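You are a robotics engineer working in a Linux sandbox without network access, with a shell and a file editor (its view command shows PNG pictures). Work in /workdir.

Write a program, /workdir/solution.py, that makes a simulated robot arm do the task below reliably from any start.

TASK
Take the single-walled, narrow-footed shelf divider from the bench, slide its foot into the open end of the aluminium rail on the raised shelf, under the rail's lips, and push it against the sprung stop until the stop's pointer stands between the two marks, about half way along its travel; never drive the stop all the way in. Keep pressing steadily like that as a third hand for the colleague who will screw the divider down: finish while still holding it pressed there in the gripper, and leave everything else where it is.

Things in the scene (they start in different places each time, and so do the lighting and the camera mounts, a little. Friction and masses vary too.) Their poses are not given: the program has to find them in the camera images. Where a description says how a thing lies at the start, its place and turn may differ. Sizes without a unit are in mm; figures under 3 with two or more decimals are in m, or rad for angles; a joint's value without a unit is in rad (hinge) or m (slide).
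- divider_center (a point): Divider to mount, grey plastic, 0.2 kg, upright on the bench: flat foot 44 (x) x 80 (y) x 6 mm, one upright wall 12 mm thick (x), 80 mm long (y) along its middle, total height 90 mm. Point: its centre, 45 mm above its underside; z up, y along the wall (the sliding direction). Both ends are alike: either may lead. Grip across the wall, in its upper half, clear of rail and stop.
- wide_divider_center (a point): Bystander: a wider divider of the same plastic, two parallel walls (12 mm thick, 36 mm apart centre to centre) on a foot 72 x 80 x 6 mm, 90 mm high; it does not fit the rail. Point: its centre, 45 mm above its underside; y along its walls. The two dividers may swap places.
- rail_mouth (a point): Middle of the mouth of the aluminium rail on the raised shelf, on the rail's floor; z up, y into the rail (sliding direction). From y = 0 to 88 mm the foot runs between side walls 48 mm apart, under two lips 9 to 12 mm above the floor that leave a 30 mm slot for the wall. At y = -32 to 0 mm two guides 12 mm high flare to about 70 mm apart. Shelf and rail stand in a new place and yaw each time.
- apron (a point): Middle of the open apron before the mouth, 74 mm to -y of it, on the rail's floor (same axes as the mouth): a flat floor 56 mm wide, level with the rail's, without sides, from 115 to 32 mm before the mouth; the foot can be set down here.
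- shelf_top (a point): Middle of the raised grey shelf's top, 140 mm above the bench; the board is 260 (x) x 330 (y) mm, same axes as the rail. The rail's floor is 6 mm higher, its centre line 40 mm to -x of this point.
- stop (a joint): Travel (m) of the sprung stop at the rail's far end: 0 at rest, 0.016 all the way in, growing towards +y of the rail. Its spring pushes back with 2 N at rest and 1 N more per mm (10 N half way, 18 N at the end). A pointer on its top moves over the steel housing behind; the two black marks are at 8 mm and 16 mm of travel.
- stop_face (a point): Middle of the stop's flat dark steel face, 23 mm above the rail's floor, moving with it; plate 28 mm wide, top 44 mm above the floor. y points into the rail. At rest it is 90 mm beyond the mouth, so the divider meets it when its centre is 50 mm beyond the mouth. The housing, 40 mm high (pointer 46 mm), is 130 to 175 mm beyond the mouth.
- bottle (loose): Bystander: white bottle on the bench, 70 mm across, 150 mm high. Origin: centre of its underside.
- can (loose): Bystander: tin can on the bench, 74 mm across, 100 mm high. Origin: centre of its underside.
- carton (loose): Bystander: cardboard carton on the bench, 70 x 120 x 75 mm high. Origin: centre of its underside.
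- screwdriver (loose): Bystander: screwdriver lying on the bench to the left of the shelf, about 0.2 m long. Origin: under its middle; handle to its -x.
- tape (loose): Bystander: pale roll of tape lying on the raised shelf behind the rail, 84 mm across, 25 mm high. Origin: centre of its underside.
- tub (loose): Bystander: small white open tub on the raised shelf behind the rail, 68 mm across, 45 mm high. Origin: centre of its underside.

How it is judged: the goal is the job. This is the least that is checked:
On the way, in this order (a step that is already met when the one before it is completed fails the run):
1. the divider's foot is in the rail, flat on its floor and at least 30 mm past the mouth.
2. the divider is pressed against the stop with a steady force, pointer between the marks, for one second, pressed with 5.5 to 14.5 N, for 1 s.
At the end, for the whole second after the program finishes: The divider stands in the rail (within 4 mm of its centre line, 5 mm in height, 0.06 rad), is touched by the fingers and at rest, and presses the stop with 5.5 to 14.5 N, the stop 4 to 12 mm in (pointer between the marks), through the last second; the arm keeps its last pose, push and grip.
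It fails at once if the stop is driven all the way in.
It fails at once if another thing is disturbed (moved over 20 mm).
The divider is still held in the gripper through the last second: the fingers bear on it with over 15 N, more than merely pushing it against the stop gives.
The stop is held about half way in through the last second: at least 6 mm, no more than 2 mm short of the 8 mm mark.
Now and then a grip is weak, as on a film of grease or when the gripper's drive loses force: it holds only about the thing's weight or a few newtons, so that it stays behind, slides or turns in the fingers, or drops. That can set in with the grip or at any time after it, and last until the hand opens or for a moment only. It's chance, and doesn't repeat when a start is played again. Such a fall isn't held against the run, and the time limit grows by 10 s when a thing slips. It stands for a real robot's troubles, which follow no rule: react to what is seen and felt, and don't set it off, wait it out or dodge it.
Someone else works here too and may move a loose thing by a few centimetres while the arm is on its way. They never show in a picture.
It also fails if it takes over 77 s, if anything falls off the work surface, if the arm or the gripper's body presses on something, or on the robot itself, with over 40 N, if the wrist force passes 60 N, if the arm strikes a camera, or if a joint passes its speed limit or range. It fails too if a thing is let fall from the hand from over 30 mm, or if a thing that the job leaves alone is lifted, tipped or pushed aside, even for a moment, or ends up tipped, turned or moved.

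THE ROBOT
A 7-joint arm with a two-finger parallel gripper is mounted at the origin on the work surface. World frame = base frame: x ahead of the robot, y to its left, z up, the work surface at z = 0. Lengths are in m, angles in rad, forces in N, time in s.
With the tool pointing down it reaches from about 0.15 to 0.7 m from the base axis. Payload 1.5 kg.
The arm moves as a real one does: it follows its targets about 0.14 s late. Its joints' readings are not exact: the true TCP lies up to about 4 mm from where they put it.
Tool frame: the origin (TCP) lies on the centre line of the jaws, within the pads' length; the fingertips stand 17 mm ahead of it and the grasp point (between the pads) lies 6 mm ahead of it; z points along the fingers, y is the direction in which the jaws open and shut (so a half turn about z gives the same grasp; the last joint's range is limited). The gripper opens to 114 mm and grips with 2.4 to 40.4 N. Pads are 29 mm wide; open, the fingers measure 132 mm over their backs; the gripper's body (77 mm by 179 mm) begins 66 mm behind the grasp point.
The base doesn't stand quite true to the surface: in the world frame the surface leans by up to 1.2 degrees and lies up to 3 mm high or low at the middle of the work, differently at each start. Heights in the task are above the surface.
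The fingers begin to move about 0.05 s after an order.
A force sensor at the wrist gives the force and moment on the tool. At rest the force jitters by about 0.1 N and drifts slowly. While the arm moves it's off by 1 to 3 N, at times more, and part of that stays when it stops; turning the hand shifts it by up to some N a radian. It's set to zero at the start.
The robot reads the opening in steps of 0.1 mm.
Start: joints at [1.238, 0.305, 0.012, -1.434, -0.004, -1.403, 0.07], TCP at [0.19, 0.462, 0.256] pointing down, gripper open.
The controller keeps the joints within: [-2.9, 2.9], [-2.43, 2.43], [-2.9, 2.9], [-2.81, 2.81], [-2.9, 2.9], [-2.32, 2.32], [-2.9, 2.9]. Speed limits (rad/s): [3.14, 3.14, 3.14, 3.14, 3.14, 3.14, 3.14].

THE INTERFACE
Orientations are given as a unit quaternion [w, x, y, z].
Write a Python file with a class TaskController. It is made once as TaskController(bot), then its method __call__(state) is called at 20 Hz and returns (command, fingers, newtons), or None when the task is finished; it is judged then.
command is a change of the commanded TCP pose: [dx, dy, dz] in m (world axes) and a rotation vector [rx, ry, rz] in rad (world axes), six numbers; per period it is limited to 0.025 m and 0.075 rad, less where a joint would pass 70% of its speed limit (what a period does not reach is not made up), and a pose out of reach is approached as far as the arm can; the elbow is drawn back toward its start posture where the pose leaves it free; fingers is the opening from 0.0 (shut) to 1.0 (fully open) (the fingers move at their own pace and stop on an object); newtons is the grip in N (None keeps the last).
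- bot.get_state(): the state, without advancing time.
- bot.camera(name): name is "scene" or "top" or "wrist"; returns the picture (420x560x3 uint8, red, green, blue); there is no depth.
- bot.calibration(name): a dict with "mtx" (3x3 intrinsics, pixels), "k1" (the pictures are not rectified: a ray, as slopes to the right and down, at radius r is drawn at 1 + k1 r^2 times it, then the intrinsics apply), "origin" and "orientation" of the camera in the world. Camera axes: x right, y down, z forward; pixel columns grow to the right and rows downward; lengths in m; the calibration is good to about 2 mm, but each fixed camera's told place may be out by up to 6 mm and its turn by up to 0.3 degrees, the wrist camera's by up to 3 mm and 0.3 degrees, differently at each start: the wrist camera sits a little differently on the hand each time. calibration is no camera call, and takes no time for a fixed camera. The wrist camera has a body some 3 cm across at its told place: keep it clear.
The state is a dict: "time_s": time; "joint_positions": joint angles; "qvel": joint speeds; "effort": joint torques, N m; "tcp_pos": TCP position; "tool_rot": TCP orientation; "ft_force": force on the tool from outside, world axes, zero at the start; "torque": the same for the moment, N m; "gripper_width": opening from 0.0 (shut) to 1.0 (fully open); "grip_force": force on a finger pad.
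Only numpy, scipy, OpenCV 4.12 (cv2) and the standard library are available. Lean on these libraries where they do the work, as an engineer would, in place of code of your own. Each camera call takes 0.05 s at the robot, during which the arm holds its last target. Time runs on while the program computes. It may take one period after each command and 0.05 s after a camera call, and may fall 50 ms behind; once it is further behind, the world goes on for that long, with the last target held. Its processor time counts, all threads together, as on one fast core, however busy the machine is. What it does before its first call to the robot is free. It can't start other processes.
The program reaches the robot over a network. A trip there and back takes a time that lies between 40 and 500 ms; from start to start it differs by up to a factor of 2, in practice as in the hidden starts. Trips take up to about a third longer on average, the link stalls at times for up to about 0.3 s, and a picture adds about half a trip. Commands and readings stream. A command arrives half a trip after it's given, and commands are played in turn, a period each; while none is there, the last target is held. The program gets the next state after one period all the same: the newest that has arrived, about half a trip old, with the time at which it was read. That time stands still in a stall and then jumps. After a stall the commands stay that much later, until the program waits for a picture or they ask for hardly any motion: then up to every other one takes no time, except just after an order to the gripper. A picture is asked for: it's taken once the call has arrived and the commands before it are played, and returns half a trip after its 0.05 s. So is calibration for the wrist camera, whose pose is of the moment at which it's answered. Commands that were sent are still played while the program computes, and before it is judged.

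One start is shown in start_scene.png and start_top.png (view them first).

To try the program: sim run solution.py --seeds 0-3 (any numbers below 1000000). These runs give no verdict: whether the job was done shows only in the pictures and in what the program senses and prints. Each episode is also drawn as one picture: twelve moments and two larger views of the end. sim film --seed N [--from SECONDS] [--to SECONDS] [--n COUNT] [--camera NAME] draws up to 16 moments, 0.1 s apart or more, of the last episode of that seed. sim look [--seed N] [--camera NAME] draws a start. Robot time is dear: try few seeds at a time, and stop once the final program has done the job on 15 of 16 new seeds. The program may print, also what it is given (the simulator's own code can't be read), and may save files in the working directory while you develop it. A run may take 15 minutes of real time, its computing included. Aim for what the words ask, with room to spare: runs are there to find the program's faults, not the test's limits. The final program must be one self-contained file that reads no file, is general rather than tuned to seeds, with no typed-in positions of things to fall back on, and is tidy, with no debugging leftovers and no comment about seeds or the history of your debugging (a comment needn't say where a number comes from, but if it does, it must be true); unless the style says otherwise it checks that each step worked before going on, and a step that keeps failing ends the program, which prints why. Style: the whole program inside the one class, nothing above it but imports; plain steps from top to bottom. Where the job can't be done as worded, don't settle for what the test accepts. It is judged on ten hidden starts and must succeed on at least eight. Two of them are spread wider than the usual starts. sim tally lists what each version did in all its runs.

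View /workdir/start_scene.png

View /workdir/start_top.png

```bash
cd /workdir; ls -la; sim --help; sim run --help; sim look --help; sim film --help; nproc; python3 -V
```

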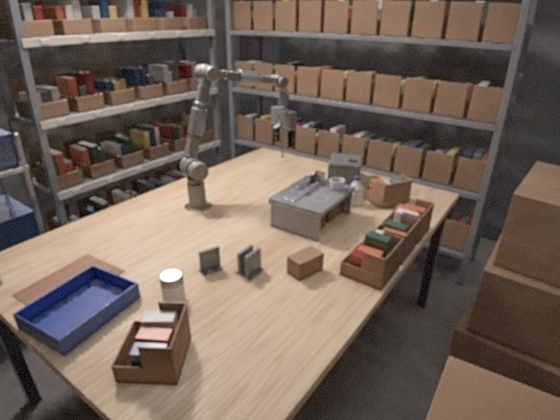

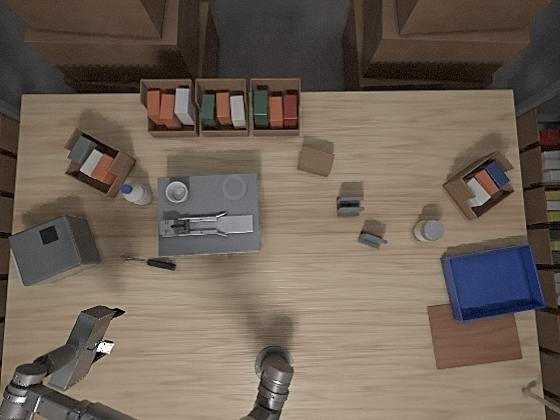

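```text
total 712
drwxr-xr-x  3 agent agent   4096 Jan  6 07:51 .
drwxr-xr-x 23 root  root    4096 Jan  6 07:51 ..
drwxr-xr-x  2 agent agent   4096 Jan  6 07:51 pics
-rw-r--r--  1 agent agent 367244 Jan  1  1970 start_scene.png
-rw-r--r--  1 agent agent 346600 Jan  1  1970 start_top.png
usage: sim [-h] {run,look,film,tally} ...

positional arguments:
  {run,look,film,tally}

options:
  -h, --help            show this help message and exit
usage: sim run [-h] [--seeds SEEDS] [--film] program

positional arguments:
  program

options:
  -h, --help     show this help message and exit
  --seeds SEEDS
  --film
usage: sim look [-h] [--seed SEED] [--camera CAMERA]

options:
  -h, --help       show this help message and exit
  --seed SEED
  --camera CAMERA
usage: sim film [-h] [--seed SEED] [--from START] [--to STOP] [--n N]
                [--camera CAMERA]

options:
  -h, --help       show this help message and exit
  --seed SEED
  --from START
  --to STOP
  --n N
  --camera CAMERA
4
Python 3.13.15
```

```bash
cd /workdir; for s in 1 2 3 4 5 6; do sim look --seed $s --camera top; done; sim look --seed 1 --camera wrist; ls pics; python3 -c "import matplotlib, PIL"; pip list 2>/dev/null
```

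```text
picture: /workdir/pics/look_1.png
picture: /workdir/pics/look_2.png
picture: /workdir/pics/look_3.png
picture: /workdir/pics/look_4.png
picture: /workdir/pics/look_5.png
picture: /workdir/pics/look_6.png
picture: /workdir/pics/look_7.png
look_1.png
look_2.png
look_3.png
look_4.png
look_5.png
look_6.png
look_7.png
Traceback (most recent call last):
  File "<string>", line 1, in <module>
    import matplotlib, PIL
ModuleNotFoundError: No module named 'matplotlib'
```

```bash
cd /workdir; python3 -c "
import cv2,numpy as np
I=[cv2.imread(f'pics/look_{i}.png') for i in range(1,8)]
print([i.shape for i in I])
cv2.imwrite('m.png',np.vstack([np.hstack(I[0:3]),np.hstack(I[3:6])]))
"
```

View /workdir/m.png

View /workdir/pics/look_7.png

```text
[(420, 560, 3), (420, 560, 3), (420, 560, 3), (420, 560, 3), (420, 560, 3), (420, 560, 3), (420, 560, 3)]
```

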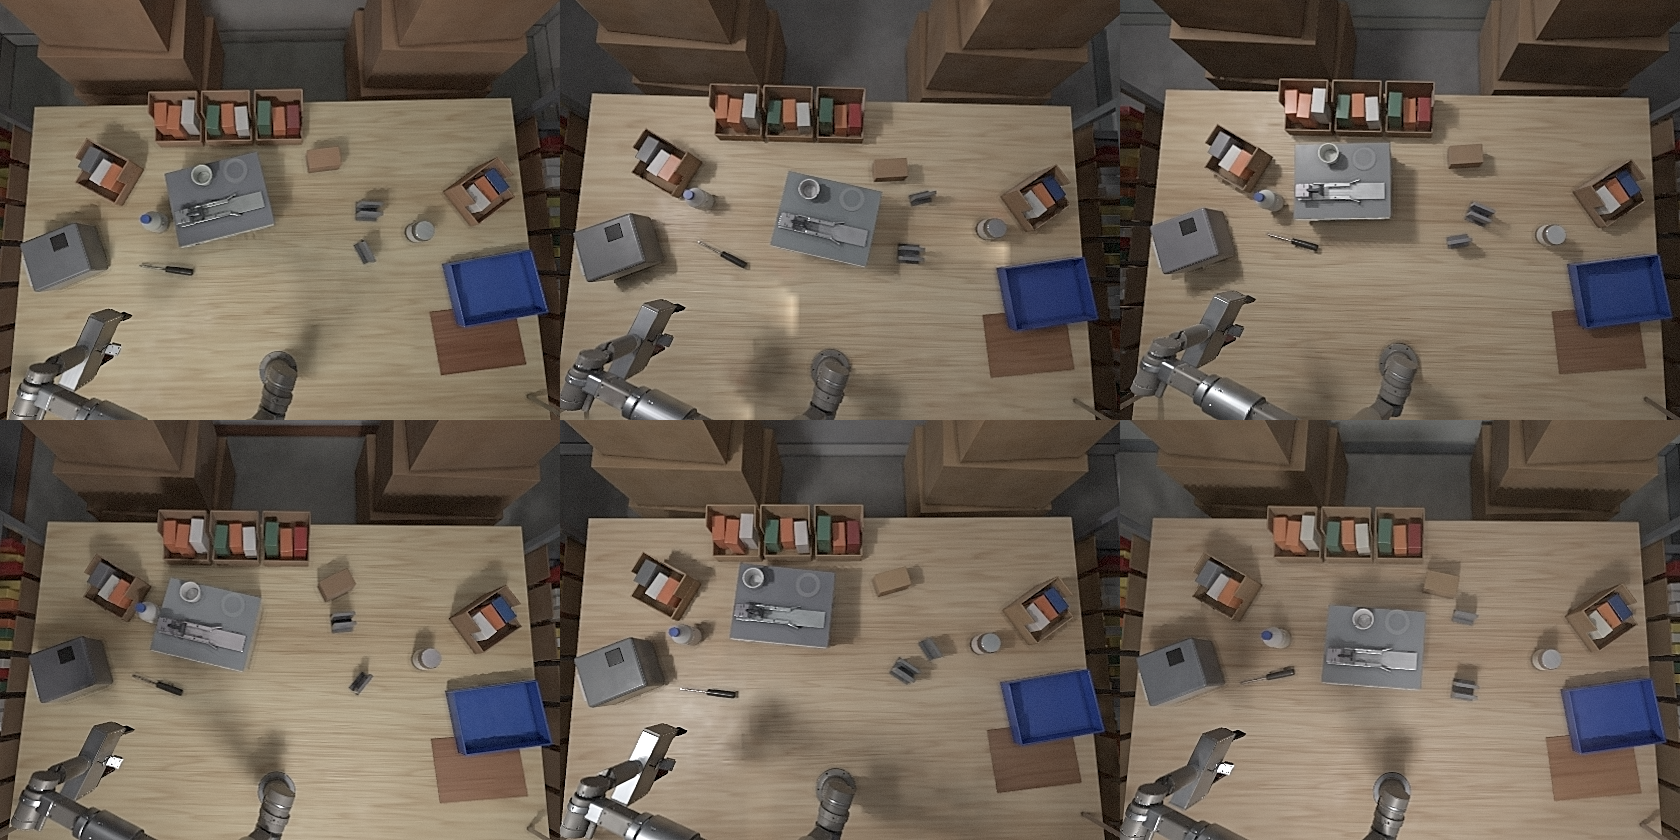

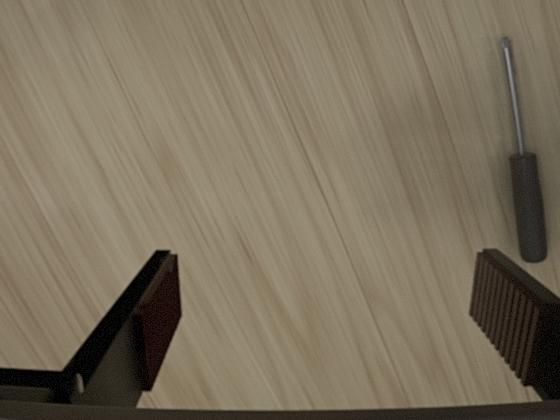

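```bash
cd /workdir; mkdir -p d; cat > probe.py <<'E'
import numpy as np, cv2, pickle, time
class TaskController:
    def __init__(s,bot):
        s.bot=bot
    def __call__(s,st):
        b=s.bot
        print(st)
        out={}
        for c in ['top','scene','wrist']:
            k=b.calibration(c); print(c,k,b.get_state()['time_s']); out[c]=(k,b.camera(c)); print(b.get_state()['time_s'])
        out['st']=st
        pickle.dump(out,open('d/p_%d.pkl'%(time.time()*1000),'wb'))
        return None
E
sim run probe.py --seeds 1-2; ls d pics
```

```text
seed 1: ran (1.89 s)
  peaks (forces smoothed over 0.04 s; joint_speed as a share of its limit): {'wrist_N': 0.18, 'joint_speed': 0.0}
  printed:
    {'time_s': 0.0, 'joint_positions': array([ 1.24003993e+00,  3.04915077e-01,  1.46113427e-02, -1.43876941e+00,
           -2.50016826e-04, -1.40039680e+00,  7.07930334e-02]), 'qvel': array([-8.36955960e-04, -3.38437999e-04,  1.26704819e-03,  1.01444243e-03,
           -1.39122943e-03,  4.39331337e-04,  3.11189143e-05]), 'effort': array([-4.05368310e-01, -1.99222825e+01, -7.40898524e-01,  8.34178255e+00,
           -3.77445545e-01, -1.82148443e-01,  1.17650627e-02]), 'tcp_pos': array([0.18698288, 0.46266126, 0.25350842]), 'tool_rot': array([-0.00087643,  0.83003799,  0.55770166, -0.00224214]), 'ft_force': array([0., 0., 0.]), 'torque': array([ 0.00210105, -0.00480711,  0.00142223]), 'grip_force': 0.0, 'gripper_width': 0.9995798319327732}
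    top {'mtx': array([[337.81244465,   0.        , 283.99118406],
           [  0.        , 337.81244465, 209.34154912],
           [  0.        ,   0.        ,   1.        ]]), 'k1': 0.005626178143334445, 'origin': array([ 0.41847274, -0.02387344,  1.27512959]), 'orientation': array([ 0.04388674, -0.69860513,  0.71284656, -0.04329665])} 0.0
    0.1333
    scene {'mtx': array([[397.48090714,   0.        , 283.00414676],
           [  0.        , 397.48090714, 213.0185856 ],
           [  0.        ,   0.        ,   1.        ]]), 'k1': -0.07270556382338081, 'origin': array([ 1.35022159, -1.22095324,  0.80419676]), 'orientation': array([-0.50946204,  0.81136279,  0.24090686, -0.15525057])} 0.1333
    0.3
    wrist {'mtx': array([[464.18650949,   0.        , 281.88842275],
           [  0.        , 464.18650949, 204.71217778],
           [  0.        ,   0.        ,   1.        ]]), 'k1': -0.11348494947674422, 'origin': array([0.19818215, 0.5400191 , 0.40123298]), 'orientation': array([ 0.13392671,  0.97206095, -0.19065213, -0.02851145])} 0.3833
    0.55
seed 2: ran (1.87 s)
  peaks (forces smoothed over 0.04 s; joint_speed as a share of its limit): {'wrist_N': 0.12, 'joint_speed': 0.0}
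  printed:
    {'time_s': 0.0, 'joint_positions': array([ 1.23905897e+00,  3.04909620e-01,  1.45666580e-02, -1.43880529e+00,
            1.17036846e-03, -1.39980530e+00,  6.87577804e-02]), 'qvel': array([ 0.00117778, -0.00018326,  0.00128906, -0.00141789, -0.00279065,
           -0.00630683, -0.00368035]), 'effort': array([-3.10873835e-02, -2.03711354e+01, -6.91980985e-01,  8.29752244e+00,
           -4.19523423e-01, -3.53818314e-02, -2.01513476e-03]), 'tcp_pos': array([0.18710173, 0.46274895, 0.25345225]), 'tool_rot': array([-0.00159892,  0.82982277,  0.55801938, -0.00244495]), 'ft_force': array([0., 0., 0.]), 'torque': array([ 0.00052914,  0.00276057, -0.00150351]), 'grip_force': 0.0, 'gripper_width': 0.9995798319327732}
    top {'mtx': array([[337.81244465,   0.        , 283.99118406],
           [  0.        , 337.81244465, 209.34154912],
           [  0.        ,   0.        ,   1.        ]]), 'k1': 0.005626178143334445, 'origin': array([ 0.4043001 , -0.0260434 ,  1.27713708]), 'orientation': array([-0.0447995 ,  0.71078166, -0.69995978,  0.05327979])} 0.0
    0.1333
    scene {'mtx': array([[397.48090714,   0.        , 283.00414676],
           [  0.        , 397.48090714, 213.0185856 ],
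           [  0.        ,   0.        ,   1.        ]]), 'k1': -0.07270556382338081, 'origin': array([ 1.35038927, -1.20583139,  0.82613524]), 'orientation': array([-0.49936328,  0.81677674,  0.24310654, -0.15624108])} 0.1333
    0.3
    wrist {'mtx': array([[464.18650949,   0.        , 281.88842275],
           [  0.        , 464.18650949, 204.71217778],
           [  0.        ,   0.        ,   1.        ]]), 'k1': -0.11348494947674422, 'origin': array([0.19838797, 0.53995803, 0.40122466]), 'orientation': array([ 0.13362476,  0.97217445, -0.19018699, -0.02915774])} 0.3833
    0.5417
2 run
d:
p_1799221988761.pkl
p_1799221988922.pkl

pics:
look_1.png
look_2.png
look_3.png
look_4.png
look_5.png
look_6.png
look_7.png
```

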